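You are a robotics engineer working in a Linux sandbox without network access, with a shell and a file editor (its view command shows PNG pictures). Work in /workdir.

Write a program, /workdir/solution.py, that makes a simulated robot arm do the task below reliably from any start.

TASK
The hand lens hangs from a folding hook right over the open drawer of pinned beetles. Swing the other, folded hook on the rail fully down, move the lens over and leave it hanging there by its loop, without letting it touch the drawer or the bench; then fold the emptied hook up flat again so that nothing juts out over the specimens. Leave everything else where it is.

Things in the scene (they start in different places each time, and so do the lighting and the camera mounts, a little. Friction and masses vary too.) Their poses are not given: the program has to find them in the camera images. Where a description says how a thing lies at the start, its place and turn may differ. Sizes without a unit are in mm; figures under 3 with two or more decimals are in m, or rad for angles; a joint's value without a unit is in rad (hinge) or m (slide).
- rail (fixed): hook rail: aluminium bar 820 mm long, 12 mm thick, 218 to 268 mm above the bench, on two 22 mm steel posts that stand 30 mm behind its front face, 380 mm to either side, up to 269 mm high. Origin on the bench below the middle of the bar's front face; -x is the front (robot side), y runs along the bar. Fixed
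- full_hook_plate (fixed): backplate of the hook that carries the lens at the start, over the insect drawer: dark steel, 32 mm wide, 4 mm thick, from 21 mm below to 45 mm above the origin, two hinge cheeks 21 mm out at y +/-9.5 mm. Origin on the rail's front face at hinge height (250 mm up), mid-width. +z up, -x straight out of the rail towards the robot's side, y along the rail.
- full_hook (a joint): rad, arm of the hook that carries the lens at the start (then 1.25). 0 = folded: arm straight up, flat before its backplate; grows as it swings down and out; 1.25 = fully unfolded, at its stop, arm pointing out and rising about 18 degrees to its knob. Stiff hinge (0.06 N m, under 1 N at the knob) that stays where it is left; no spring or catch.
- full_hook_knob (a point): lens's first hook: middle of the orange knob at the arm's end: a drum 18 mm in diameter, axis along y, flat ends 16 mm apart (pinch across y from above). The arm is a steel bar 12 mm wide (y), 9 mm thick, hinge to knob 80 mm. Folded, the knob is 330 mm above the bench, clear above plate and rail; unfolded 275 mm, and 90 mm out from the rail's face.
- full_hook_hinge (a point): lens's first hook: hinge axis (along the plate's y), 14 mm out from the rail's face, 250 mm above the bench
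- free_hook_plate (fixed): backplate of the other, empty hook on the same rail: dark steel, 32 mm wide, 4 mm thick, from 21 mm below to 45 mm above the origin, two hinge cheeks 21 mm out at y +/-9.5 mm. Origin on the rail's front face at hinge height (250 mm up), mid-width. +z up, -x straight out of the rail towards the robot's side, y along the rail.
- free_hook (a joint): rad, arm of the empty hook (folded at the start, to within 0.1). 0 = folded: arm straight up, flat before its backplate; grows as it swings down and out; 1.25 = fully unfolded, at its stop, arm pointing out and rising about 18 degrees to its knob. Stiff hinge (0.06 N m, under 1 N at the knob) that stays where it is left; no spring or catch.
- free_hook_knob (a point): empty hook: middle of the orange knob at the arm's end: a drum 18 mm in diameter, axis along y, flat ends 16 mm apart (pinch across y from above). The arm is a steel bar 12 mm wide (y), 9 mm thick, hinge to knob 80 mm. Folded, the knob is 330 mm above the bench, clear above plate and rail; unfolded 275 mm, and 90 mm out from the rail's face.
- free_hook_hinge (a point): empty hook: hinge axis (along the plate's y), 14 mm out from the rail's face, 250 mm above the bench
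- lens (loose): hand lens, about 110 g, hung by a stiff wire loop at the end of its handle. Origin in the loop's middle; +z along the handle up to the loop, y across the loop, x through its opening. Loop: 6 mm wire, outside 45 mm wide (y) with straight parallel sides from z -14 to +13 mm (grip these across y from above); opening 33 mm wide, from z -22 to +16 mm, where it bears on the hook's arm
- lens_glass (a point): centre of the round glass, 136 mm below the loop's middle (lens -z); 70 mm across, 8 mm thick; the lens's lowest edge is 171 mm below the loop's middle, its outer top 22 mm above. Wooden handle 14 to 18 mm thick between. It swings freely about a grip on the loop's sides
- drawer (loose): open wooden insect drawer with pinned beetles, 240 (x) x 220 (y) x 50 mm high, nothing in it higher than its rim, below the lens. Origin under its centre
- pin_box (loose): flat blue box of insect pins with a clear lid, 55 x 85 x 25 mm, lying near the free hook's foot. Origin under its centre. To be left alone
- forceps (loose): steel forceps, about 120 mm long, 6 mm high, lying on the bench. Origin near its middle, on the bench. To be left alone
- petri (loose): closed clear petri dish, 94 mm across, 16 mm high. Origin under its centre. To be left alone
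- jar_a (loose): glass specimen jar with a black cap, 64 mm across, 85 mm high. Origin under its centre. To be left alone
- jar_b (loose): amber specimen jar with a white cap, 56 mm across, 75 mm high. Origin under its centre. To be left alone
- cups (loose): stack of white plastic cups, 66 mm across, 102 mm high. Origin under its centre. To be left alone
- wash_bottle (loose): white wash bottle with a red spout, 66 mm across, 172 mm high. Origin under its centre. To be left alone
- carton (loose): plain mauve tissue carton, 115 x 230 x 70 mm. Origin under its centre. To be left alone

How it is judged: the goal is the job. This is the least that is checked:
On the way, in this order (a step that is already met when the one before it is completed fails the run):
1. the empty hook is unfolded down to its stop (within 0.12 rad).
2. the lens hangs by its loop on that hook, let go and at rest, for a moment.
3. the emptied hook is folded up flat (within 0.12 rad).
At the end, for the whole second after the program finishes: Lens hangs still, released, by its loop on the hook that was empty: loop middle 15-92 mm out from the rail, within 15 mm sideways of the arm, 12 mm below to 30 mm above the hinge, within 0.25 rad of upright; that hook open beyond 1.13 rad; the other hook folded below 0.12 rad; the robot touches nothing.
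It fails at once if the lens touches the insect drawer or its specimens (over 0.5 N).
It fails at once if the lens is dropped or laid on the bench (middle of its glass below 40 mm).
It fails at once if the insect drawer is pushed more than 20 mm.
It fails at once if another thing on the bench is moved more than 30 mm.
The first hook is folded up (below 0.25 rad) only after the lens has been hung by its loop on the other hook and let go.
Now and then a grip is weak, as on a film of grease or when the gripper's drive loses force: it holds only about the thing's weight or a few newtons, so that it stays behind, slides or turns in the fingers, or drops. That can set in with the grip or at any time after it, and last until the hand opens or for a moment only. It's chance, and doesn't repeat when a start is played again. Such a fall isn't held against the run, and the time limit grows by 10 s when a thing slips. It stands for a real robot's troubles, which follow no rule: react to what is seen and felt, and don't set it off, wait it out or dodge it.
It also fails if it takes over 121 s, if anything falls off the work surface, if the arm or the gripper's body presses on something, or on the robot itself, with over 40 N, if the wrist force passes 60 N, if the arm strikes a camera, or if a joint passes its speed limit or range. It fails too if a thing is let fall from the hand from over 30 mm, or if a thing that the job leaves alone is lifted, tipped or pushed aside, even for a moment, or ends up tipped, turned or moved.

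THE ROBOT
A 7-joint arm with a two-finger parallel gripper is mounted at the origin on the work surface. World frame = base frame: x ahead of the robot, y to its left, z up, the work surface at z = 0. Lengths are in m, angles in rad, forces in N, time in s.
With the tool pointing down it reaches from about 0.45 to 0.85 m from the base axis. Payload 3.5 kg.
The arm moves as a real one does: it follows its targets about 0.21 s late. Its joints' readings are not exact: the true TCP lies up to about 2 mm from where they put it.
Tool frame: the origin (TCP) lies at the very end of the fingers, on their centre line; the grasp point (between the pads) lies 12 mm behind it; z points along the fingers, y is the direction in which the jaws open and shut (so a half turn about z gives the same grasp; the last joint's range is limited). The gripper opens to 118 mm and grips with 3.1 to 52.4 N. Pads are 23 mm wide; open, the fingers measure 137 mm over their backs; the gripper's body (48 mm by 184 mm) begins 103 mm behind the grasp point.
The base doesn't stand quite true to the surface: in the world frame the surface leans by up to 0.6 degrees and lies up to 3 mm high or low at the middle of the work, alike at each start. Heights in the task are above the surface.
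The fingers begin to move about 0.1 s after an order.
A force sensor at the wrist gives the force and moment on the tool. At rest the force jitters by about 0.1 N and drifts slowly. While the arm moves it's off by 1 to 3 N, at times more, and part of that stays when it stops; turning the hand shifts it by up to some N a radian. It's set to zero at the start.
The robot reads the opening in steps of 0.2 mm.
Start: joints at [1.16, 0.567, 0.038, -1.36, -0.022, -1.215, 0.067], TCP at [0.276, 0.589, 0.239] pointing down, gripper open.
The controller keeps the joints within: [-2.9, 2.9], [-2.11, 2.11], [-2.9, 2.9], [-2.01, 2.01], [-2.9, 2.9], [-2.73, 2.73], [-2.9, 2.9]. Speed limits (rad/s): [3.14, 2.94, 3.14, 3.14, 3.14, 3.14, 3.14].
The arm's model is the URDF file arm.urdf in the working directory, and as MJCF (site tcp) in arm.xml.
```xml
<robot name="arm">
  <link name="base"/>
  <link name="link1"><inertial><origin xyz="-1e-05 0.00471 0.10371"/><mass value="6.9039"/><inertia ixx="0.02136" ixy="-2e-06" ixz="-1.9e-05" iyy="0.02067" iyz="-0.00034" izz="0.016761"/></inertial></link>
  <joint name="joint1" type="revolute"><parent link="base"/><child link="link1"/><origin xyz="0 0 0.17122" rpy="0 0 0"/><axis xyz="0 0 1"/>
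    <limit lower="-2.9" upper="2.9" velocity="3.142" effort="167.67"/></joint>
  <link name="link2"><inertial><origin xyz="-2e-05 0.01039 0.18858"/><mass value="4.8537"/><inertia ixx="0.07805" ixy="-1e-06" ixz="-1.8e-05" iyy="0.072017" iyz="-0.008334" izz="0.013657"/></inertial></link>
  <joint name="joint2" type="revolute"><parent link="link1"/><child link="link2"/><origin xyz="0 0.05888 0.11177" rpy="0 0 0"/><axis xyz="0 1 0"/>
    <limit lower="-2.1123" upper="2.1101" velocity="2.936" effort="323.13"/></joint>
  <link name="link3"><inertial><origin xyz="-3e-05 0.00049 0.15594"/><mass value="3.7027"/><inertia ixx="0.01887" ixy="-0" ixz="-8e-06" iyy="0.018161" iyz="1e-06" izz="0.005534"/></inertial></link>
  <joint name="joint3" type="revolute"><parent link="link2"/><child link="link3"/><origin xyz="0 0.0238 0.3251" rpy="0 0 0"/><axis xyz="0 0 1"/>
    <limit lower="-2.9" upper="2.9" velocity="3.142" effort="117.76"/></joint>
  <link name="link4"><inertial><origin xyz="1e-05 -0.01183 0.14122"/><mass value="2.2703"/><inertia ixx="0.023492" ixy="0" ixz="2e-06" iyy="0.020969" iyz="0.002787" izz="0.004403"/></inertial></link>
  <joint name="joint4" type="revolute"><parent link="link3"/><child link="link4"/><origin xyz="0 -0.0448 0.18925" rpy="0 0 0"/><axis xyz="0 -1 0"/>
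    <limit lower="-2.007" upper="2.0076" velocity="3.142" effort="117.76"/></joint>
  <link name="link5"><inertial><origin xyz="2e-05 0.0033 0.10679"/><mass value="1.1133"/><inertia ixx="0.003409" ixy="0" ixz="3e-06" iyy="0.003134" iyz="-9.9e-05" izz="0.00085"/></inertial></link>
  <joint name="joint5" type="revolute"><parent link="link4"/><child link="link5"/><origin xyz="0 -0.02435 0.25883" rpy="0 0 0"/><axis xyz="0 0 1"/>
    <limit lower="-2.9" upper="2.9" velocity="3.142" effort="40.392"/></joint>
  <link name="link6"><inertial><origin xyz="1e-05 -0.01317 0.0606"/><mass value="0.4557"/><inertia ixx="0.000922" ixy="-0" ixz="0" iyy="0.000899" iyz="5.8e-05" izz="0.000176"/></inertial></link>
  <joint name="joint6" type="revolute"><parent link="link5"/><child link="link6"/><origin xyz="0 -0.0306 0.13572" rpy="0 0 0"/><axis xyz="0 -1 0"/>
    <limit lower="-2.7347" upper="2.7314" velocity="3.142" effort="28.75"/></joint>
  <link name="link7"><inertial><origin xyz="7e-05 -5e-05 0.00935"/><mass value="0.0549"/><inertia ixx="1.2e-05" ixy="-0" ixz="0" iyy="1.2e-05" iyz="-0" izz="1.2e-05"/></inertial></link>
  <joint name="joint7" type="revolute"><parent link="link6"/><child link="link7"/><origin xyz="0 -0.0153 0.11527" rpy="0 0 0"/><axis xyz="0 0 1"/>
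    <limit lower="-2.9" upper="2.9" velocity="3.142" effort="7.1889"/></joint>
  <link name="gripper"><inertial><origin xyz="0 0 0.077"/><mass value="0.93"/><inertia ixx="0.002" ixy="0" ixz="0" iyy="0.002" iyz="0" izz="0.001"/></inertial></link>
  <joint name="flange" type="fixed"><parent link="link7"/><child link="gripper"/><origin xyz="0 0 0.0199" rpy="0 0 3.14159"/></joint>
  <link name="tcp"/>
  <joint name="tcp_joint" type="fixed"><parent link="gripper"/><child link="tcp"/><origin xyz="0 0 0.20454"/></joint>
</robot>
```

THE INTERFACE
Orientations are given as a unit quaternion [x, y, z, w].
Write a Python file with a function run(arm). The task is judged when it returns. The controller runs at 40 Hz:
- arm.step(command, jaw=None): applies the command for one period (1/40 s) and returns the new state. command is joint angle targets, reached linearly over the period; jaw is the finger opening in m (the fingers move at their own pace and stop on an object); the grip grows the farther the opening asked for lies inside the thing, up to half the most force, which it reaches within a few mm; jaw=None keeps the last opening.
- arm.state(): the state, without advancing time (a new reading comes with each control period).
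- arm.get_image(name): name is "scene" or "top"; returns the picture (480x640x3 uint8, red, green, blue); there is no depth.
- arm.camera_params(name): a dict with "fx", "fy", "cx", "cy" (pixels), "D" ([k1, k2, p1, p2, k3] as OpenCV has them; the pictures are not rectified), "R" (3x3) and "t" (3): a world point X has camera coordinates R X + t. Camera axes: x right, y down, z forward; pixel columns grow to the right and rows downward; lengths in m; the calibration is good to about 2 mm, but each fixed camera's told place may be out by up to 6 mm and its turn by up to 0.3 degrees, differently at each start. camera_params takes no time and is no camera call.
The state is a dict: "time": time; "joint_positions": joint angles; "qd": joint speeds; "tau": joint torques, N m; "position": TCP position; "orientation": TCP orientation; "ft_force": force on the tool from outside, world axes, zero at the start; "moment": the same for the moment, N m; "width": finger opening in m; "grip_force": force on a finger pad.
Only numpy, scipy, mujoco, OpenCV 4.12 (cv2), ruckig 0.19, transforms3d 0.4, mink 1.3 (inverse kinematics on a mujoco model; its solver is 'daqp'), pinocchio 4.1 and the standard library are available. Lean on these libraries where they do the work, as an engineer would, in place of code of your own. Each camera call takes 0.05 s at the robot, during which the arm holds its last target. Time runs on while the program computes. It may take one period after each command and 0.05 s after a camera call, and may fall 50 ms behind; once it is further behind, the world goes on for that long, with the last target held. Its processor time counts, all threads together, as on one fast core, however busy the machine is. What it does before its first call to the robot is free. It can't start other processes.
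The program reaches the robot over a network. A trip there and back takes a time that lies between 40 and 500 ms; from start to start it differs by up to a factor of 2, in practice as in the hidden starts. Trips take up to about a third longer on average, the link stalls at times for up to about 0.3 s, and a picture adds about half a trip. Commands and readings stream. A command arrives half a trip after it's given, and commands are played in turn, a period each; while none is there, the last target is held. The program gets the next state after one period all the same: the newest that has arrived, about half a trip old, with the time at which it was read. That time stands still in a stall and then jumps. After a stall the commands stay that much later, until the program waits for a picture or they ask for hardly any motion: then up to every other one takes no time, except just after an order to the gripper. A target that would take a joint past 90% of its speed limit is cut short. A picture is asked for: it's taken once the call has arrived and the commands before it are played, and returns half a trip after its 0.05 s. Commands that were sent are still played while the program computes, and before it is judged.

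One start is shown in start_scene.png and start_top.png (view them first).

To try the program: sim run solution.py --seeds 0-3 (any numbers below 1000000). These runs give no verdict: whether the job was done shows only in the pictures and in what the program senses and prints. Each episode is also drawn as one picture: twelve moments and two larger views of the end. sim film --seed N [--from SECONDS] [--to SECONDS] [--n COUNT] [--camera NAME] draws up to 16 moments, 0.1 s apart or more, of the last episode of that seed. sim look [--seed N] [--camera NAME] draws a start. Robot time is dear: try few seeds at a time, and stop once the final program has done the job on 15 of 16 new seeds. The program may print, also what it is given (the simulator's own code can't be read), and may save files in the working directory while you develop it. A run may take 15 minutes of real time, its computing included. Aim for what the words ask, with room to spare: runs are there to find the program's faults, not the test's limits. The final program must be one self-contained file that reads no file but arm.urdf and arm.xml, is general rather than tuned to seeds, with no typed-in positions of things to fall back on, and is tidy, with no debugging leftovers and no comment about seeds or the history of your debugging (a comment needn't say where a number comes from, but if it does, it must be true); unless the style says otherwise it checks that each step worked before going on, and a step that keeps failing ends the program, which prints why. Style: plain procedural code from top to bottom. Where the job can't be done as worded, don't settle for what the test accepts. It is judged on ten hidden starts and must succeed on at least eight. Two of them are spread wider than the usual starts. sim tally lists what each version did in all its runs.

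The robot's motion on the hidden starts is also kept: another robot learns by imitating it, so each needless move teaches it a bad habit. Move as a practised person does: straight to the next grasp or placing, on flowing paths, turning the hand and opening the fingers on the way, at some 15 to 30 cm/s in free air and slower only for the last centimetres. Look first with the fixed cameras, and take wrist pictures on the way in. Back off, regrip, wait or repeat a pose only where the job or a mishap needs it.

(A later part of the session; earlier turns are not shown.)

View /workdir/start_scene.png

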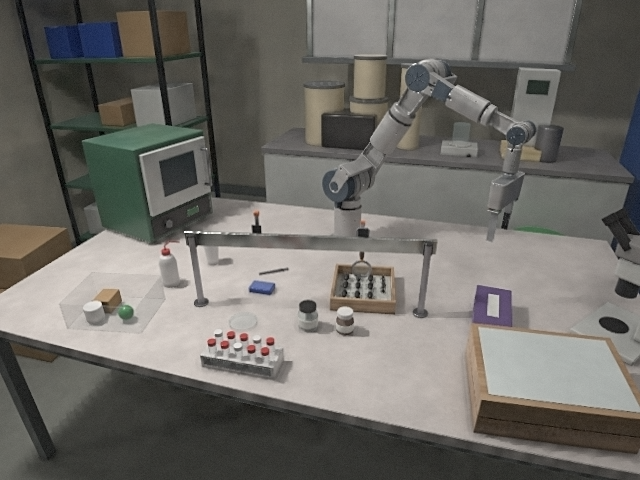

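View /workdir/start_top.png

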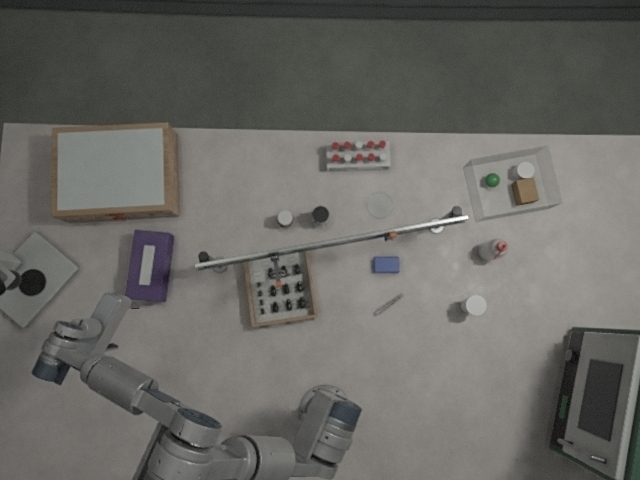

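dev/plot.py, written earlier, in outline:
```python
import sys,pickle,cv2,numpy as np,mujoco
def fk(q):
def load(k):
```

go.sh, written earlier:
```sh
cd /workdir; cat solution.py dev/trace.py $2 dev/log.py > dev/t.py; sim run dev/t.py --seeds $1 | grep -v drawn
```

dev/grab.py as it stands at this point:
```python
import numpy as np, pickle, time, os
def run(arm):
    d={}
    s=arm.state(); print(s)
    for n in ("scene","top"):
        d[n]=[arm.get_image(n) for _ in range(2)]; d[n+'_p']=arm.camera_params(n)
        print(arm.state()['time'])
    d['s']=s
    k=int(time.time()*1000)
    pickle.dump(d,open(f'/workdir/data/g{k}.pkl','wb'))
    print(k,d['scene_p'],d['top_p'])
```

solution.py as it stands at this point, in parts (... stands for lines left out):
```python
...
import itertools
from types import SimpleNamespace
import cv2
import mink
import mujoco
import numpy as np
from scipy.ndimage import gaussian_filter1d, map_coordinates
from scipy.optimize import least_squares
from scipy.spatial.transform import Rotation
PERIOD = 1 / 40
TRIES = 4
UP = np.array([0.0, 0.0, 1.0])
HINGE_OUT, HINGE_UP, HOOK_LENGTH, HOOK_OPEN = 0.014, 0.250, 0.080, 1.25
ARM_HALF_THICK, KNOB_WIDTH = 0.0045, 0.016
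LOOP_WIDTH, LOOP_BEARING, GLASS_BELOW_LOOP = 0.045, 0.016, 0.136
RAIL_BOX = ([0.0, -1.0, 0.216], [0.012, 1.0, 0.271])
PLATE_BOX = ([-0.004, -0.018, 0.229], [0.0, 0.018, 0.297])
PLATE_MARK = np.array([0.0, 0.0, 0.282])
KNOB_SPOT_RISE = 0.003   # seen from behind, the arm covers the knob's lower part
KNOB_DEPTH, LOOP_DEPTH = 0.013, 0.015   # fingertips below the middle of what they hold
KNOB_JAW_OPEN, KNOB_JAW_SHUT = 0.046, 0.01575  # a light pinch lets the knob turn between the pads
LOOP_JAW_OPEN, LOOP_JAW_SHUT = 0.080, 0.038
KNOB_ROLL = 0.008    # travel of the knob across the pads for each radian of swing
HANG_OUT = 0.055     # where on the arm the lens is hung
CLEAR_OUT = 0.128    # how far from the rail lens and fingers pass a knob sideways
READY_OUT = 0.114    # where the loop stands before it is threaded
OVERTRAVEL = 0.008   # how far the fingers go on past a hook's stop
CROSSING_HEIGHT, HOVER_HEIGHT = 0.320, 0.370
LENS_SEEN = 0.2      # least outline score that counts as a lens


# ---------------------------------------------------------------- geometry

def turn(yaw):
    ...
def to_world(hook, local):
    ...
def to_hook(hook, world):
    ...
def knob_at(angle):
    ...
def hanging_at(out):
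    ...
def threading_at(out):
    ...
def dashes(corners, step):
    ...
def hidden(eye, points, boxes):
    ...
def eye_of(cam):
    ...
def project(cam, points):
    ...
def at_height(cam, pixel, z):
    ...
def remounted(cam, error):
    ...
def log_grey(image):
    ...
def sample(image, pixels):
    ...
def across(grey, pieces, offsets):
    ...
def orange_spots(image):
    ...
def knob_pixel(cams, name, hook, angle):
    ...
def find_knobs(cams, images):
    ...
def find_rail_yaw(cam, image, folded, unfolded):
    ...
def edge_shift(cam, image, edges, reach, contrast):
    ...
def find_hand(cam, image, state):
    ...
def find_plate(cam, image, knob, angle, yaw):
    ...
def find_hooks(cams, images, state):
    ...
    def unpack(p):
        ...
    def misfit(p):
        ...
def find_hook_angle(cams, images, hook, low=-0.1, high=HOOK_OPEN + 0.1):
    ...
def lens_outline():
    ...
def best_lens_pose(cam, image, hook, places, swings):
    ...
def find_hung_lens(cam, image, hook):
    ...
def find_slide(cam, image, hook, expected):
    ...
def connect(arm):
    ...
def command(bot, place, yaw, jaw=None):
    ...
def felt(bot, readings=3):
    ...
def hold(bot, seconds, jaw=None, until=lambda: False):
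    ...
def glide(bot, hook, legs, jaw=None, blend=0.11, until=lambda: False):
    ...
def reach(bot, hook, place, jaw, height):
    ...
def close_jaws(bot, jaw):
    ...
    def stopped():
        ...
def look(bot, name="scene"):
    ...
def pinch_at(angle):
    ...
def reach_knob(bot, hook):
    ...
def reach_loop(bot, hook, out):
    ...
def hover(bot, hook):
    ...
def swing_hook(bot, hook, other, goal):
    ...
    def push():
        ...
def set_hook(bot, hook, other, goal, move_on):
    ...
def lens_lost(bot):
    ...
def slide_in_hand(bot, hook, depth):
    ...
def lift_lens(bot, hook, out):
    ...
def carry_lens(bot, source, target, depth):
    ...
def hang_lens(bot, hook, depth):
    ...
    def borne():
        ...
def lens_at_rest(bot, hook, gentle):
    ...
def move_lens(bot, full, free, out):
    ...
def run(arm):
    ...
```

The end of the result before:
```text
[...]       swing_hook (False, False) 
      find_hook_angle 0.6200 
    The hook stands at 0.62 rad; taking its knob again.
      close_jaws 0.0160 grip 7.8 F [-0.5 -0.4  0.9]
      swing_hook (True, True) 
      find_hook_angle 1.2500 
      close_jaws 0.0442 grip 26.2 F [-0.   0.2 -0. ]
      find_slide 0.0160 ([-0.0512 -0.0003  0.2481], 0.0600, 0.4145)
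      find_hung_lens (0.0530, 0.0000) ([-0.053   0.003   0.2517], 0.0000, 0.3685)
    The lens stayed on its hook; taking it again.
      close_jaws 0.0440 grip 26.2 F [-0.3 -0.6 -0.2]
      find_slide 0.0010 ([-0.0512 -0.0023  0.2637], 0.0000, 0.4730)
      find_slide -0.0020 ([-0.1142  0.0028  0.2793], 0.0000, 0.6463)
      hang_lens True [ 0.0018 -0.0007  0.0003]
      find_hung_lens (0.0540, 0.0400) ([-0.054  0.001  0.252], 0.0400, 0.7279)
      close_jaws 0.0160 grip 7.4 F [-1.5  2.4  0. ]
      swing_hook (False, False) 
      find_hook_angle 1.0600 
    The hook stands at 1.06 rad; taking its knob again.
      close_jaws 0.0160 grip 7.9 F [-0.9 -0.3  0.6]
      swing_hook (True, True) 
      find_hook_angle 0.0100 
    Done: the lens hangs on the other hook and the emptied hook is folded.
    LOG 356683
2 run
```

```bash
cd /workdir; cat > dev/v6.py <<'E'
import sys,pickle,time,glob;sys.path[:0]=['.','dev']
from solution import *
import solution
from plot import load
np.set_printoptions(precision=1,suppress=True,linewidth=160)
for f in sorted(glob.glob('data/r*.pkl')):
    k=f[6:12];d=load(k);I=d['ims'];ims={'scene':I[0][3],'top':I[1][3]};free,full,cams=find_hooks(d['cams'],ims,I[0][2])
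    i=np.argmax(d['grip_force']>5)+6
    hs=[ (lambda r:r[1]-project(d['cams'][n],r[0]))(find_hand(d['cams'][n],ims[n],I[0][2])) for n in ims]
    print(k,free.origin*1e3,'touch %.1f'%(to_hook(free,d['position'][i])[1]*1e3),'defl %.1f'%((d['position']-d['cmd'])[i,1]*1e3),d['ft_force'][i],hs)
E
python dev/v6.py; python dev/plot.py 091419
```

View /tmp/p.png

```text
025122 [ 518.8 -228.1   -2.3] touch 1.5 defl 1.5 [-0.8 20.9 13.9] [array([-1., -1.]), array([-0.2,  0.8])]
041679 [572.8  89.3  -2.6] touch 0.8 defl 0.6 [0.3 9.8 2.5] [array([1., 0.]), array([-2. , -3.2])]
091419 [ 574.6 -209.8   -1. ] touch 3.6 defl 3.7 [-6.4 27.8 18.7] [array([-0.2,  1.5]), array([-1.5, -1.2])]
179701 [596.9  78.1  -1.3] touch 2.1 defl -2.2 [-2.4 -6.9  2.8] [array([ 1.2, -4.2]), array([-3.2, -1.8])]
230623 [642.9 279.1  -1.5] touch 0.4 defl 0.4 [-0.6  3.7  1.3] [array([ 1.5, -2.2]), array([-0.5,  0.8])]
239059 [626.1 -47.1  -2.5] touch 2.2 defl 1.9 [ 0.5 16.7  8.4] [array([-1.2, -2. ]), array([-1.8, -0.8])]
268479 [611.2 191.   -0.6] touch 1.6 defl 1.8 [-2.3 17.   5.6] [array([-0.5,  0.2]), array([-0.5,  0.8])]
279808 [583.6 224.   -1.9] touch 2.5 defl 2.3 [ 1.4 16.   4.2] [array([-0.5, -3.2]), array([-2.2,  0.8])]
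356683 [ 542.5 -123.    -3.2] touch -0.1 defl -0.0 [-0.6 -0.2  1. ] [array([ 0.5, -1. ]), array([-2.2, -3.5])]
423826 [543.7 145.4  -3.3] touch 1.2 defl 0.5 [-0.8  0.4  1.1] [array([-0.2,  0. ]), array([-5.5,  1.8])]
```

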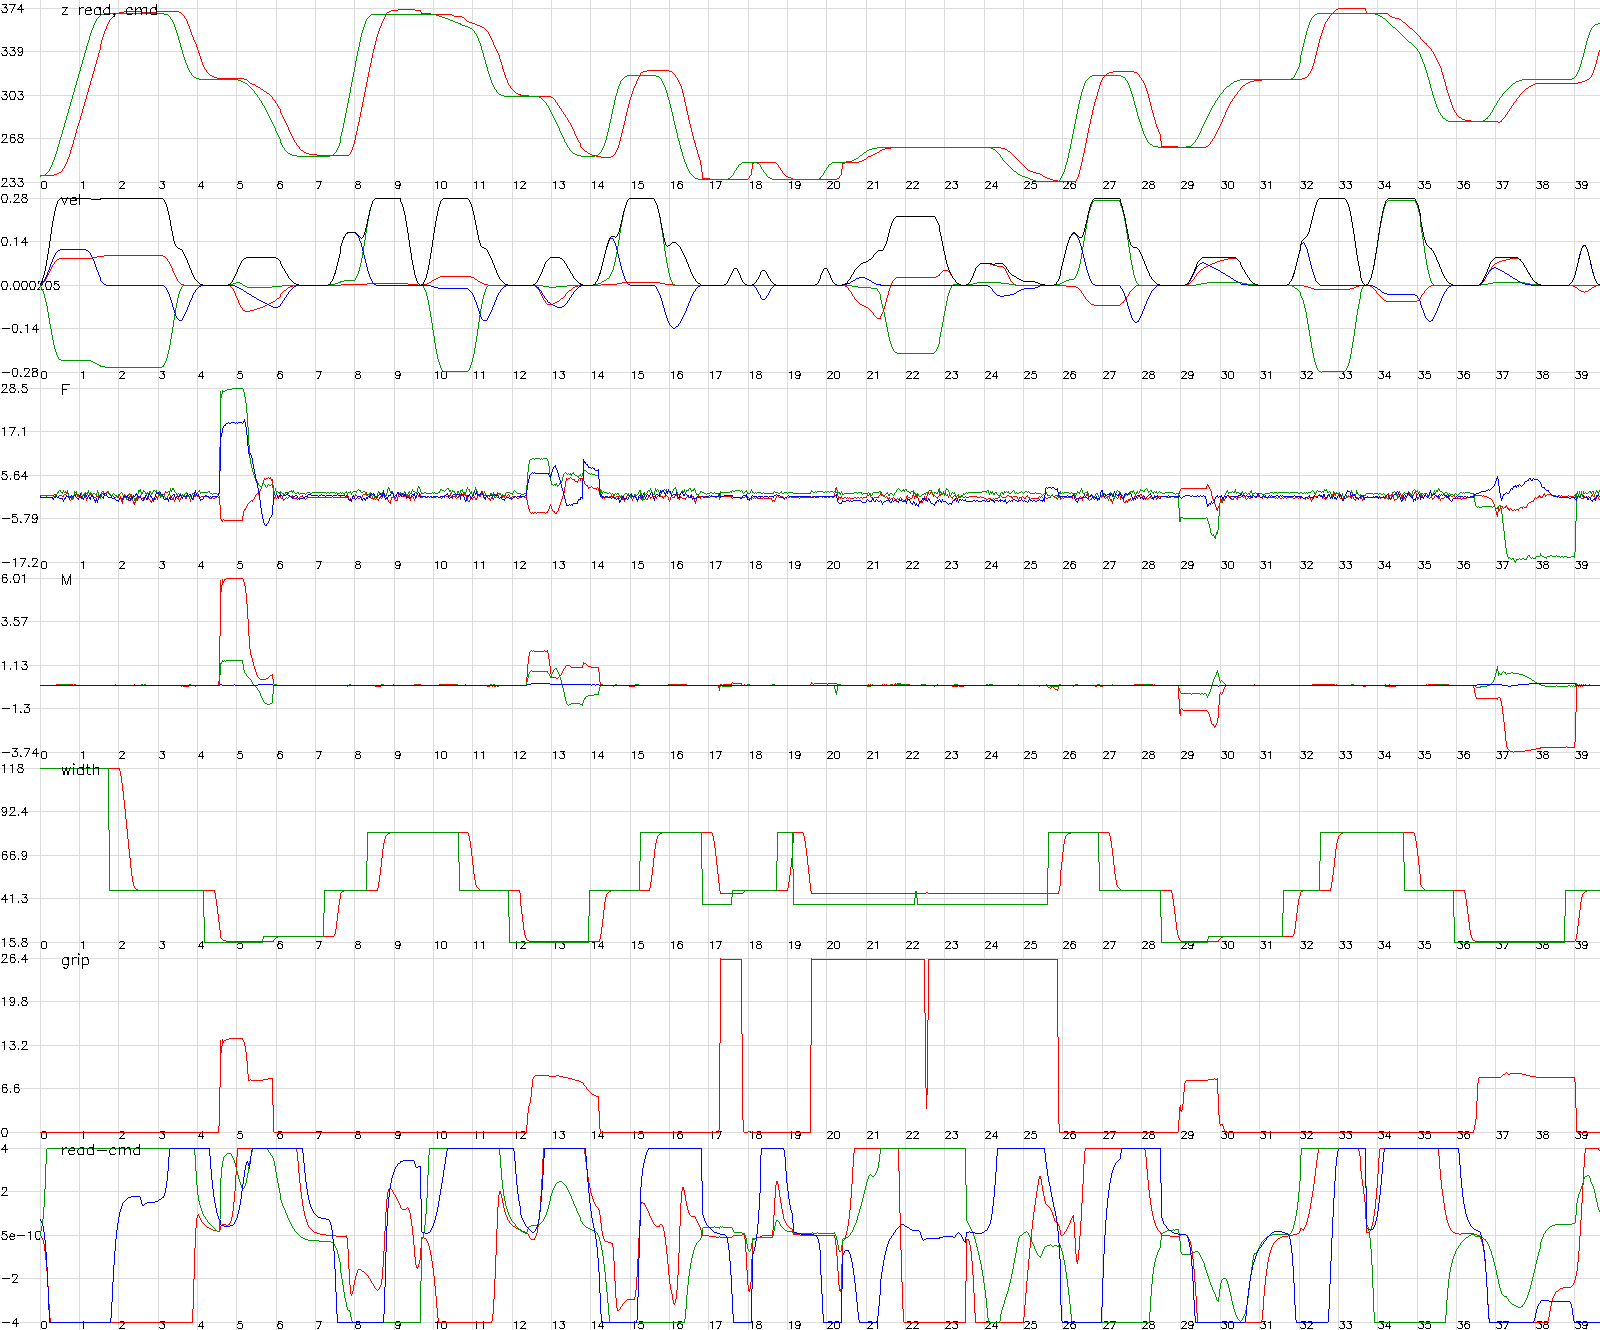

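```bash
cd /workdir; sed -i 's/^OVERTRAVEL = 0.008 /OVERTRAVEL = 0.010 /' solution.py; cat > dev/fault2.py <<'E'

_run0=run; _c=dict(n=0,t=10**6); _carry=carry_lens
def carry_lens(*a): _c['n']+=1; _c['t']=0; return _carry(*a)
class _F:
    def __init__(s,a): s.a=a; s.jaw=.118
    def __getattr__(s,n): return getattr(s.a,n)
    def step(s,q,jaw=None):
        if jaw is not None: s.jaw=jaw
        _c['t']+=1; j=s.jaw
        if j==LOOP_JAW_SHUT and _c['n']==1 and 6<=_c['t']<36: j=.047
        if j==LOOP_JAW_SHUT and _c['n']==2 and 70<=_c['t']<73: j=.0458
        return s.a.step(q,j)
def run(arm): _run0(_F(arm))
E
sh dev/go.sh 10,11 dev/fault2.py
cat > dev/ik.py <<'E'
import sys;sys.path[:0]=['.','dev']
from solution import *
from plot import m,dd
np.set_printoptions(precision=2,suppress=True)
class A:
    def __init__(s): s.q=[np.array([1.16,.567,.038,-1.36,-.022,-1.215,.067])];s.e=[];s.tilt=[];s.bot=None
    def state(s): return dict(joint_positions=s.q[-1],ft_force=np.zeros(3))
    def camera_params(s,n): return {}
    def step(s,q,j):
        s.q.append(q.copy());dd.qpos[:]=q;mujoco.mj_kinematics(m,dd);s.e.append(np.linalg.norm(dd.site_xpos[0]-s.bot.place));R=dd.site_xmat[0].reshape(3,3);s.tilt.append([R[2,0],R[2,1],(R[:,0]@turn(s.bot.yaw))[1]]);return s.state()
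for x,yaw,sg in itertools.product((.44,.50,.72),(-.35,0,.35),(1,-1)):
    a=A();bot=a.bot=connect(a);c=SimpleNamespace(origin=np.array([x,0,0]),yaw=yaw)
    free,full=[SimpleNamespace(origin=to_world(c,[0,v*sg,0]),yaw=yaw,angle=an) for v,an in((.2,.05),(-.2,1.25))]
    reach_knob(bot,free);glide(bot,free,[(pinch_at(t),.09) for t in np.linspace(.05,1.25,14)[1:]]);reach_loop(bot,full,.055)
    glide(bot,full,[(threading_at(.128)-.015*UP,.1),(to_hook(full,to_world(free,threading_at(.128)))-.015*UP,.22)])
    Q=np.array(a.q);print(x,yaw,sg,'err mm %.2f'%(max(a.e)*1e3),'tilt',np.abs(a.tilt).max(0),'qd %.2f'%(np.abs(np.diff(Q,axis=0)).max()*40),'q4 %.2f'%Q[:,3].min(),'q3',np.ptp(Q[:,2]).round(2))
E
python dev/ik.py
```

```text
seed 10: ran (31.34 s, 0.31 s of it while the program computed)
  peaks (forces smoothed over 0.04 s; joint_speed as a share of its limit): {'wrist_N': 21.66, 'joint_speed': 0.16}
  printed:
      find_hooks ([ 0.6414  0.0889 -0.0025] yaw -0.140 a 0.077, [ 0.6055 -0.1655 -0.0023] yaw -0.140 a 1.250, ) 
      find_hung_lens (0.0530, 0.0000) ([-0.053  -0.004   0.2517], 0.0000, 0.4118)
      close_jaws 0.0160 grip 7.0 F [ 0.2 14.4  4.2]
      swing_hook (True, True) 
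      find_hook_angle 1.2200 
      close_jaws 0.0442 grip 26.2 F [ 0.2  0.8 -0.1]
      find_slide 0.0020 ([-0.0534 -0.0002  0.2626], -0.0300, 0.4219)
      find_hung_lens (0.0520, 0.0000) ([-0.052  -0.001   0.2514], 0.0000, 0.4273)
    The lens stayed on its hook; taking it again.
      close_jaws 0.0442 grip 26.2 F [ 0.1 -0.1  1. ]
      find_slide 0.0020 ([-0.0524 -0.0002  0.2618], -0.0300, 0.4593)
      find_slide 0.0190 ([-0.1144 -0.0002  0.2583], 0.0000, 0.5679)
    The lens has slid 19 mm in the fingers; holding it higher.
      hang_lens True [0.0023 0.0009 0.0018]
      find_hung_lens (0.0530, 0.0000) ([-0.053  -0.002   0.2517], 0.0000, 0.6434)
      close_jaws 0.0160 grip 6.7 F [-1.2  8.1  3.7]
      swing_hook (True, True) 
      find_hook_angle 0.0200 
    Done: the lens hangs on the other hook and the emptied hook is folded.
    LOG 018718
seed 11: ran (26.49 s, 0.23 s of it while the program computed)
  peaks (forces smoothed over 0.04 s; joint_speed as a share of its limit): {'wrist_N': 26.49, 'joint_speed': 0.23}
  printed:
      find_hooks ([ 0.4475 -0.2679 -0.0013] yaw -0.188 a 0.014, [ 0.5142  0.0836 -0.0014] yaw -0.188 a 1.250, ) 
      find_hung_lens (0.0250, 0.0400) ([-0.025   0.009   0.2424], 0.0400, 0.3238)
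      close_jaws 0.0160 grip 10.9 F [ 2.2 21.7 14.2]
      swing_hook (True, True) 
      find_hook_angle 1.2500 
      close_jaws 0.0381 grip 0.0 F [-0.  -0.   0.3]
      find_hung_lens (0.0500, -0.1600) ([-0.05    0.007   0.2507], -0.1600, 0.3731)
      find_hung_lens (0.0500, 0.0400) ([-0.05    0.009   0.2507], 0.0400, 0.3815)
      find_hung_lens (0.0500, 0.0400) ([-0.05    0.009   0.2507], 0.0400, 0.3792)
      find_hung_lens (0.0500, -0.0400) ([-0.05    0.008   0.2507], -0.0400, 0.3750)
      find_hung_lens (0.0500, 0.0400) ([-0.05    0.009   0.2507], 0.0400, 0.3813)
      find_hung_lens (0.0500, 0.0400) ([-0.05    0.009   0.2507], 0.0400, 0.3796)
      find_hung_lens (0.0500, 0.0400) ([-0.05    0.009   0.2507], 0.0400, 0.3794)
    The lens stayed on its hook; taking it again.
      close_jaws 0.0442 grip 26.2 F [ 1.1  0.5 -0.1]
      find_slide -0.0040 ([-0.0506  0.0015  0.268 ], -0.0600, 0.4007)
      find_hung_lens (0.0270, 0.2000) ([-0.027   0.009   0.2431], 0.2000, 0.3391)
      find_hung_lens (0.0250, 0.2000) ([-0.025   0.009   0.2424], 0.2000, 0.3257)
      find_hung_lens (0.0250, 0.2000) ([-0.025   0.009   0.2424], 0.2000, 0.3342)
    The lens stayed on its hook; taking it again.
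      close_jaws 0.0381 grip 0.0 F [-0.4  0.4  0.2]
      find_hung_lens (0.0490, -0.2000) ([-0.049   0.007   0.2504], -0.2000, 0.3685)
      find_hung_lens (0.0500, 0.0400) ([-0.05    0.009   0.2507], 0.0400, 0.3336)
      find_hung_lens (0.0500, 0.0400) ([-0.05    0.009   0.2507], 0.0400, 0.3363)
      find_hung_lens (0.0250, 0.0000) ([-0.025   0.008   0.2424], 0.0000, 0.3266)
    The lens stayed on its hook; taking it again.
      close_jaws 0.0381 grip 0.0 F [-0.2  0.4  0.1]
      find_hung_lens (0.0500, 0.0400) ([-0.05    0.009   0.2507], 0.0400, 0.3745)
    The lens stayed on its hook; taking it again.
    Stopped: the lens keeps slipping from the fingers.
    LOG 404616
2 run
0.44 -0.35 1 err mm 0.23 tilt [0.14 0.   0.  ] qd 1.46 q4 -1.98 q3 1.05
0.44 -0.35 -1 err mm 0.22 tilt [0.14 0.   0.  ] qd 1.46 q4 -1.98 q3 1.05
0.44 0 1 err mm 0.15 tilt [0.09 0.   0.  ] qd 1.44 q4 -1.98 q3 0.8
0.44 0 -1 err mm 0.15 tilt [0.09 0.   0.  ] qd 1.42 q4 -1.98 q3 0.8
0.44 0.35 1 err mm 0.23 tilt [0.14 0.   0.  ] qd 1.97 q4 -1.98 q3 1.05
0.44 0.35 -1 err mm 0.22 tilt [0.14 0.   0.  ] qd 1.97 q4 -1.98 q3 1.05
0.5 -0.35 1 err mm 0.09 tilt [0.06 0.   0.  ] qd 1.02 q4 -1.98 q3 0.53
0.5 -0.35 -1 err mm 0.09 tilt [0.06 0.   0.  ] qd 1.15 q4 -1.98 q3 0.54
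0.5 0 1 err mm 0.04 tilt [0.03 0.   0.  ] qd 1.23 q4 -1.98 q3 0.27
0.5 0 -1 err mm 0.04 tilt [0.03 0.   0.  ] qd 1.23 q4 -1.98 q3 0.27
0.5 0.35 1 err mm 0.09 tilt [0.06 0.   0.  ] qd 1.55 q4 -1.98 q3 0.54
0.5 0.35 -1 err mm 0.09 tilt [0.06 0.   0.  ] qd 1.55 q4 -1.98 q3 0.54
0.72 -0.35 1 err mm 0.00 tilt [0. 0. 0.] qd 1.10 q4 -1.61 q3 0.0
0.72 -0.35 -1 err mm 0.00 tilt [0. 0. 0.] qd 0.75 q4 -1.62 q3 0.0
0.72 0 1 err mm 0.00 tilt [0. 0. 0.] qd 0.56 q4 -1.50 q3 0.0
0.72 0 -1 err mm 0.00 tilt [0. 0. 0.] qd 0.74 q4 -1.50 q3 0.0
0.72 0.35 1 err mm 0.00 tilt [0. 0. 0.] qd 0.75 q4 -1.62 q3 0.0
0.72 0.35 -1 err mm 0.00 tilt [0. 0. 0.] qd 1.25 q4 -1.61 q3 0.0
```

```bash
cd /workdir; cat > dev/v7.py <<'E'
import sys,pickle,time;sys.path[:0]=['.','dev']
from solution import *
from plot import load
d=load(sys.argv[1]);I=d['ims'];free,full,cams=find_hooks(d['cams'],{'scene':I[0][3],'top':I[1][3]},I[0][2]);R=[]
for j in (0,0,1,2,8,10):
    n=I[j][0];o=project(cams[n],to_world(full,hanging_at(.05))).astype(int)-[18,22]
    im=cv2.resize(I[j][3][o[1]:o[1]+72,o[0]:o[0]+36,::-1],None,fx=8,fy=8,interpolation=cv2.INTER_CUBIC)
    if len(R)in(1,2):
      for u,y,c in((.053,0,(0,255,0)),(.025,.009,(0,0,255))):
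        for part,_ in lens_outline():
            for p in project(cams[n],to_world(full,part.mean(1)+hanging_at(u)+[0,y,0])): cv2.circle(im,tuple(((p-o+.5)*8).astype(int).tolist()),1,c,-1)
      for p in (project(cams[n],to_world(full,PLATE_MARK)),knob_pixel(cams,n,full,1.25)): cv2.circle(im,tuple(((p-o+.5)*8).astype(int).tolist()),3,(255,0,0),-1)
    R.append(im)
cv2.imwrite('/tmp/a.png',np.hstack(R))
E
python dev/v7.py 404616
```

View /tmp/a.png

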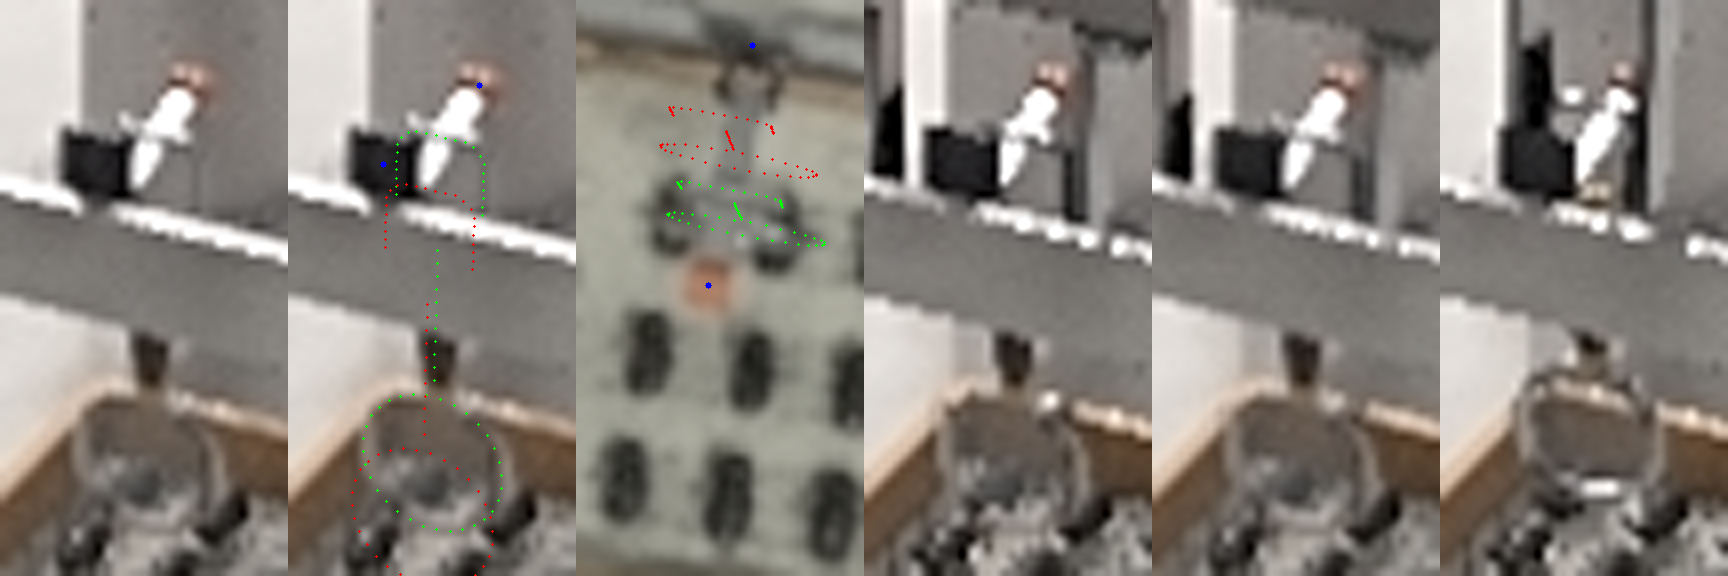

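```bash
cd /workdir; cat > dev/grab.py <<'E'
import pickle
def run(arm):
    d={'s':arm.state()}
    for n in ("scene","top"):
        d[n]=[arm.get_image(n)]; d[n+'_p']=arm.camera_params(n)
    k='%06d'%(abs(d['top_p']['t'][0])*1e7%1e6)
    pickle.dump(d,open(f'/workdir/data/g{k}.pkl','wb')); print(k)
E
sim run dev/grab.py --seeds 100-129 | grep -v peaks | tr -d '\n' | sed 's/seed/\nseed/g'
cat > dev/ds.py <<'E'
import sys,pickle,glob;sys.path[:0]=['.','dev']
from solution import *
np.set_printoptions(precision=1,suppress=True,linewidth=200)
D=[]
for f in sorted(glob.glob('data/g*.pkl'))+sorted(glob.glob('data/r*.pkl')):
    d=pickle.load(open(f,'rb'))
    if 'rows' in d: cams=d['cams'];ims={'scene':d['ims'][0][3],'top':d['ims'][1][3]};s=d['ims'][0][2]
    else: cams={n:d[n+'_p'] for n in('scene','top')};ims={n:d[n][0] for n in cams};s=d['s']
    free,full,c=find_hooks(cams,ims,s);D.append((f[5:12],free,full,c,ims))
    print(f[5:12],free.origin*1e3,full.origin*1e3,'yaw %.2f a %.3f'%(free.yaw,free.angle),'camshift',[np.linalg.norm(project(c[n],full.origin+.27*UP)-project(cams[n],full.origin+.27*UP)).round(1) for n in c],find_hung_lens(c['scene'],ims['scene'],full))
pickle.dump(D,open('/tmp/ds.pkl','wb'))
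T=[]
for k,free,full,c,ims in D:
    o=project(c['scene'],to_world(full,hanging_at(.054))).astype(int)-[18,20]
    im=cv2.resize(ims['scene'][o[1]:o[1]+72,o[0]:o[0]+32,::-1],None,fx=4,fy=4,interpolation=cv2.INTER_CUBIC)
    for p in project(c['scene'],to_world(full,[PLATE_MARK,hanging_at(.054)+.019*UP,hanging_at(.054)-.101*UP,hanging_at(.054)-.171*UP])): cv2.circle(im,tuple(((p-o+.5)*4).astype(int).tolist()),1,(0,255,0),-1)
    cv2.putText(im,k,(0,12),0,.4,(0,255,255));T.append(im)
T+=[T[0]*0]*(-len(T)%14)
cv2.imwrite('/tmp/a.png',np.vstack([np.hstack(T[i:i+14]) for i in range(0,len(T),14)]))
E
python dev/ds.py
```

View /tmp/a.png

```text

seed 100: ran (2.28 s)  printed:    103766
seed 101: ran (2.22 s)  printed:    334204
seed 102: ran (2.05 s)  printed:    258621
seed 103: ran (1.92 s)  printed:    339389
seed 104: ran (2.14 s)  printed:    104604
seed 105: ran (2.27 s)  printed:    410505
seed 106: ran (1.95 s)  printed:    445280
seed 107: ran (2.0 s)  printed:    019362
seed 108: ran (1.94 s)  printed:    148022
seed 109: ran (2.15 s)  printed:    154160
seed 110: ran (1.93 s)  printed:    412004
seed 111: ran (1.95 s)  printed:    180350
seed 112: ran (2.08 s)  printed:    218936
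seed 113: ran (2.08 s)  printed:    484839
seed 114: ran (2.13 s)  printed:    125461
seed 115: ran (2.15 s)  printed:    344355
seed 116: ran (2.04 s)  printed:    399604
seed 117: ran (2.11 s)  printed:    426929
seed 118: ran (2.1 s)  printed:    623344
seed 119: ran (2.28 s)  printed:    526611
seed 120: ran (1.87 s)  printed:    131360
seed 121: ran (2.09 s)  printed:    170129
seed 122: ran (2.02 s)  printed:    435384
seed 123: ran (2.07 s)  printed:    212153
seed 124: ran (1.99 s)  printed:    459436
seed 125: ran (1.93 s)  printed:    448109
seed 126: ran (2.18 s)  printed:    254709
seed 127: ran (1.92 s)  printed:    118812
seed 128: ran (2.11 s)  printed:    166550
seed 129: ran (1.95 s)  printed:    58569730 rung019362 [551.8 103.7  -2.6] [ 575.7 -158.7   -2.5] yaw 0.09 a 0.071 camshift [np.float64(1.0), np.float64(2.0)] (np.float64(0.05299999999999998), np.float64(0.0))
g103766 [ 523.6 -276.7   -0.3] [587.4  84.4  -1.8] yaw -0.18 a 0.089 camshift [np.float64(2.5), np.float64(2.2)] (np.float64(0.050999999999999976), np.float64(0.03999999999999998))
g104604 [ 554.6 -165.4   -0.9] [601.8 154.8  -1.7] yaw -0.15 a 0.037 camshift [np.float64(1.1), np.float64(2.0)] (np.float64(0.050999999999999976), np.float64(0.0))
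g118812 [ 561.9 -138.2   -1.1] [498.3 235.1  -1.7] yaw 0.17 a 0.085 camshift [np.float64(2.8), np.float64(2.4)] (np.float64(0.050999999999999976), np.float64(0.0))
g125461 [ 524.3 -241.4   -1.9] [493.1 137.   -1.4] yaw 0.08 a 0.036 camshift [np.float64(2.5), np.float64(2.2)] (np.float64(0.050999999999999976), np.float64(0.0))
g131360 [ 536.  -174.6   -0.3] [515.2 147.6  -1. ] yaw 0.06 a 0.053 camshift [np.float64(0.4), np.float64(1.9)] (np.float64(0.05499999999999998), np.float64(0.0))
g148022 [516.9 182.   -0.4] [498.9 -98.3   0.1] yaw -0.06 a 0.092 camshift [np.float64(2.8), np.float64(0.6)] (np.float64(0.050999999999999976), np.float64(-0.04000000000000001))
g154160 [458.3 -80.8  -2.7] [475.2 177.   -2.3] yaw -0.07 a 0.067 camshift [np.float64(3.1), np.float64(2.7)] (np.float64(0.05299999999999998), np.float64(0.0))
g166550 [ 592.  -144.7   -0.8] [602.9 200.2  -1.5] yaw -0.03 a 0.025 camshift [np.float64(2.5), np.float64(1.2)] (np.float64(0.050999999999999976), np.float64(0.12))
g170129 [461.1 128.3  -2.2] [ 472.5 -270.7   -2. ] yaw 0.03 a 0.066 camshift [np.float64(3.0), np.float64(2.1)] (np.float64(0.049999999999999975), np.float64(-0.04000000000000001))
g180350 [ 535.8 -176.    -2.2] [514.1 146.3  -2.7] yaw 0.07 a 0.060 camshift [np.float64(0.9), np.float64(2.0)] (np.float64(0.04499999999999998), np.float64(0.0))
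g212153 [559.1 221.5  -1.5] [519.6 -99.2  -1. ] yaw -0.12 a 0.062 camshift [np.float64(1.8), np.float64(2.4)] (np.float64(0.050999999999999976), np.float64(0.03999999999999998))
g218936 [457.  -52.6  -0.4] [515.  252.1  -0.6] yaw -0.19 a 0.086 camshift [np.float64(0.7), np.float64(3.1)] (np.float64(0.050999999999999976), np.float64(-0.04000000000000001))
g254709 [604.3 -65.1  -1.5] [540.7 256.8  -1.5] yaw 0.19 a 0.040 camshift [np.float64(3.1), np.float64(0.4)] (np.float64(0.05299999999999998), np.float64(0.03999999999999998))
g258621 [472.4  95.4  -2. ] [ 443.9 -253.7   -2.4] yaw -0.08 a 0.084 camshift [np.float64(0.9), np.float64(2.8)] (np.float64(0.05299999999999998), np.float64(0.0))
g334204 [485.2  81.7  -2.7] [ 498.3 -313.4   -2.1] yaw 0.03 a 0.103 camshift [np.float64(0.2), np.float64(0.7)] (np.float64(0.05299999999999998), np.float64(-0.08000000000000002))
g339389 [ 569.5 -104.8   -2.4] [525.6 189.9  -1.7] yaw 0.15 a 0.056 camshift [np.float64(1.4), np.float64(4.6)] (np.float64(0.04299999999999998), np.float64(0.0))
g344355 [506.9 113.   -0.4] [ 544.2 -186.4    0.1] yaw 0.12 a 0.053 camshift [np.float64(1.2), np.float64(1.2)] (np.float64(0.05299999999999998), np.float64(-0.04000000000000001))
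g399604 [540.1 290.5  -4.3] [600.4 -43.4  -2.8] yaw 0.18 a 0.013 camshift [np.float64(0.4), np.float64(1.5)] (np.float64(0.050999999999999976), np.float64(-0.2))
g410505 [490.4 100.5  -0. ] [ 488.7 -222.4   -0.4] yaw -0.01 a 0.048 camshift [np.float64(2.5), np.float64(4.7)] (np.float64(0.05199999999999998), np.float64(0.0))
g412004 [ 607.3 -153.9   -1. ] [606.8 214.1  -0.9] yaw 0.00 a 0.050 camshift [np.float64(3.2), np.float64(3.8)] (np.float64(0.05399999999999998), np.float64(0.0))
g426929 [525.9 163.2  -2.8] [ 507.1 -143.2   -3.1] yaw -0.06 a 0.078 camshift [np.float64(1.1), np.float64(2.6)] (np.float64(0.048999999999999974), np.float64(0.03999999999999998))
g435384 [ 559.4 -159.6   -2.7] [594.7 130.8  -2.1] yaw -0.12 a 0.062 camshift [np.float64(1.7), np.float64(2.1)] (np.float64(0.05399999999999998), np.float64(-0.12000000000000001))
g445280 [ 537.6 -185.7   -1.9] [541.7 151.9  -1.3] yaw -0.01 a 0.050 camshift [np.float64(1.6), np.float64(0.7)] (np.float64(0.04699999999999997), np.float64(0.08000000000000002))
g448109 [504.8 101.4  -1.7] [ 454.5 -285.2   -0.6] yaw -0.13 a 0.035 camshift [np.float64(0.2), np.float64(1.4)] (np.float64(0.05299999999999998), np.float64(0.0))
g459436 [512.5 -41.2  -2.9] [475.  341.1  -2.7] yaw 0.10 a 0.060 camshift [np.float64(3.1), np.float64(5.0)] (np.float64(0.022999999999999996), np.float64(0.03999999999999998))
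g484839 [451.  114.6  -2.4] [ 467.  -240.7   -1.9] yaw 0.05 a 0.010 camshift [np.float64(1.1), np.float64(2.7)] (np.float64(0.05199999999999998), np.float64(-0.04000000000000001))
g526611 [ 534.5 -111.5   -0.3] [569.  130.   -0.5] yaw -0.14 a 0.051 camshift [np.float64(2.4), np.float64(3.8)] (np.float64(0.054999999999999966), np.float64(0.0))
g585697 [460.4 124.   -3.3] [ 520.3 -248.5   -1.6] yaw 0.16 a 0.081 camshift [np.float64(0.9), np.float64(1.6)] (np.float64(0.05299999999999998), np.float64(-0.04000000000000001))
g623344 [595.9 126.7  -1.2] [ 566.2 -125.5   -1.4] yaw -0.12 a 0.062 camshift [np.float64(0.3), np.float64(1.0)] (np.float64(0.05399999999999998), np.float64(0.0))
r018718 [641.5  88.9  -2.8] [ 605.7 -165.5   -2.6] yaw -0.14 a 0.077 camshift [np.float64(2.0), np.float64(0.8)] (np.float64(0.05299999999999998), np.float64(0.0))
r025122 [ 518.8 -228.1   -2.3] [535.2 148.1  -2.2] yaw -0.04 a 0.085 camshift [np.float64(0.6), np.float64(0.7)] (np.float64(0.05199999999999998), np.float64(-0.04000000000000001))
r041679 [572.8  89.3  -2.6] [ 518.8 -241.8   -2.5] yaw -0.16 a 0.042 camshift [np.float64(2.2), np.float64(2.6)] (np.float64(0.05299999999999998), np.float64(0.0))
r091419 [ 574.6 -209.8   -1. ] [538.7 111.9  -1.4] yaw 0.11 a 0.069 camshift [np.float64(1.5), np.float64(1.1)] (np.float64(0.049999999999999975), np.float64(0.0))
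r179701 [596.9  78.1  -1.3] [ 528.8 -244.9   -1.6] yaw -0.21 a 0.106 camshift [np.float64(3.1), np.float64(2.1)] (np.float64(0.05299999999999998), np.float64(0.03999999999999998))
r230623 [642.9 279.1  -1.5] [603.5 -85.1  -0.8] yaw -0.11 a 0.047 camshift [np.float64(2.5), np.float64(0.4)] (np.float64(0.05199999999999998), np.float64(0.0))
r239059 [626.1 -47.1  -2.5] [651.7 227.2  -2.9] yaw -0.09 a 0.079 camshift [np.float64(1.5), np.float64(0.9)] (np.float64(0.05899999999999997), np.float64(0.0))
r268479 [611.2 191.   -0.6] [ 622.5 -167.9   -0.1] yaw 0.03 a 0.068 camshift [np.float64(0.9), np.float64(0.7)] (np.float64(0.050999999999999976), np.float64(0.03999999999999998))
r279808 [583.6 224.   -1.9] [528.2 -87.4  -2.2] yaw -0.18 a 0.100 camshift [np.float64(1.9), np.float64(1.0)] (np.float64(0.05299999999999998), np.float64(0.03999999999999998))
r356683 [ 542.5 -123.    -3.2] [501.1 247.3  -2.7] yaw 0.11 a 0.088 camshift [np.float64(1.1), np.float64(3.1)] (np.float64(0.050999999999999976), np.float64(0.0))
r404616 [ 448.1 -268.4   -1.6] [514.9  83.1  -1.6] yaw -0.19 a 0.015 camshift [np.float64(1.6), np.float64(2.3)] (np.float64(0.02899999999999999), np.float64(0.2))
r423826 [543.7 145.4  -3.3] [ 610.1 -213.8   -3.4] yaw 0.18 a 0.034 camshift [np.float64(1.2), np.float64(4.0)] (np.float64(0.05399999999999998), np.float64(-0.04000000000000001))
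```

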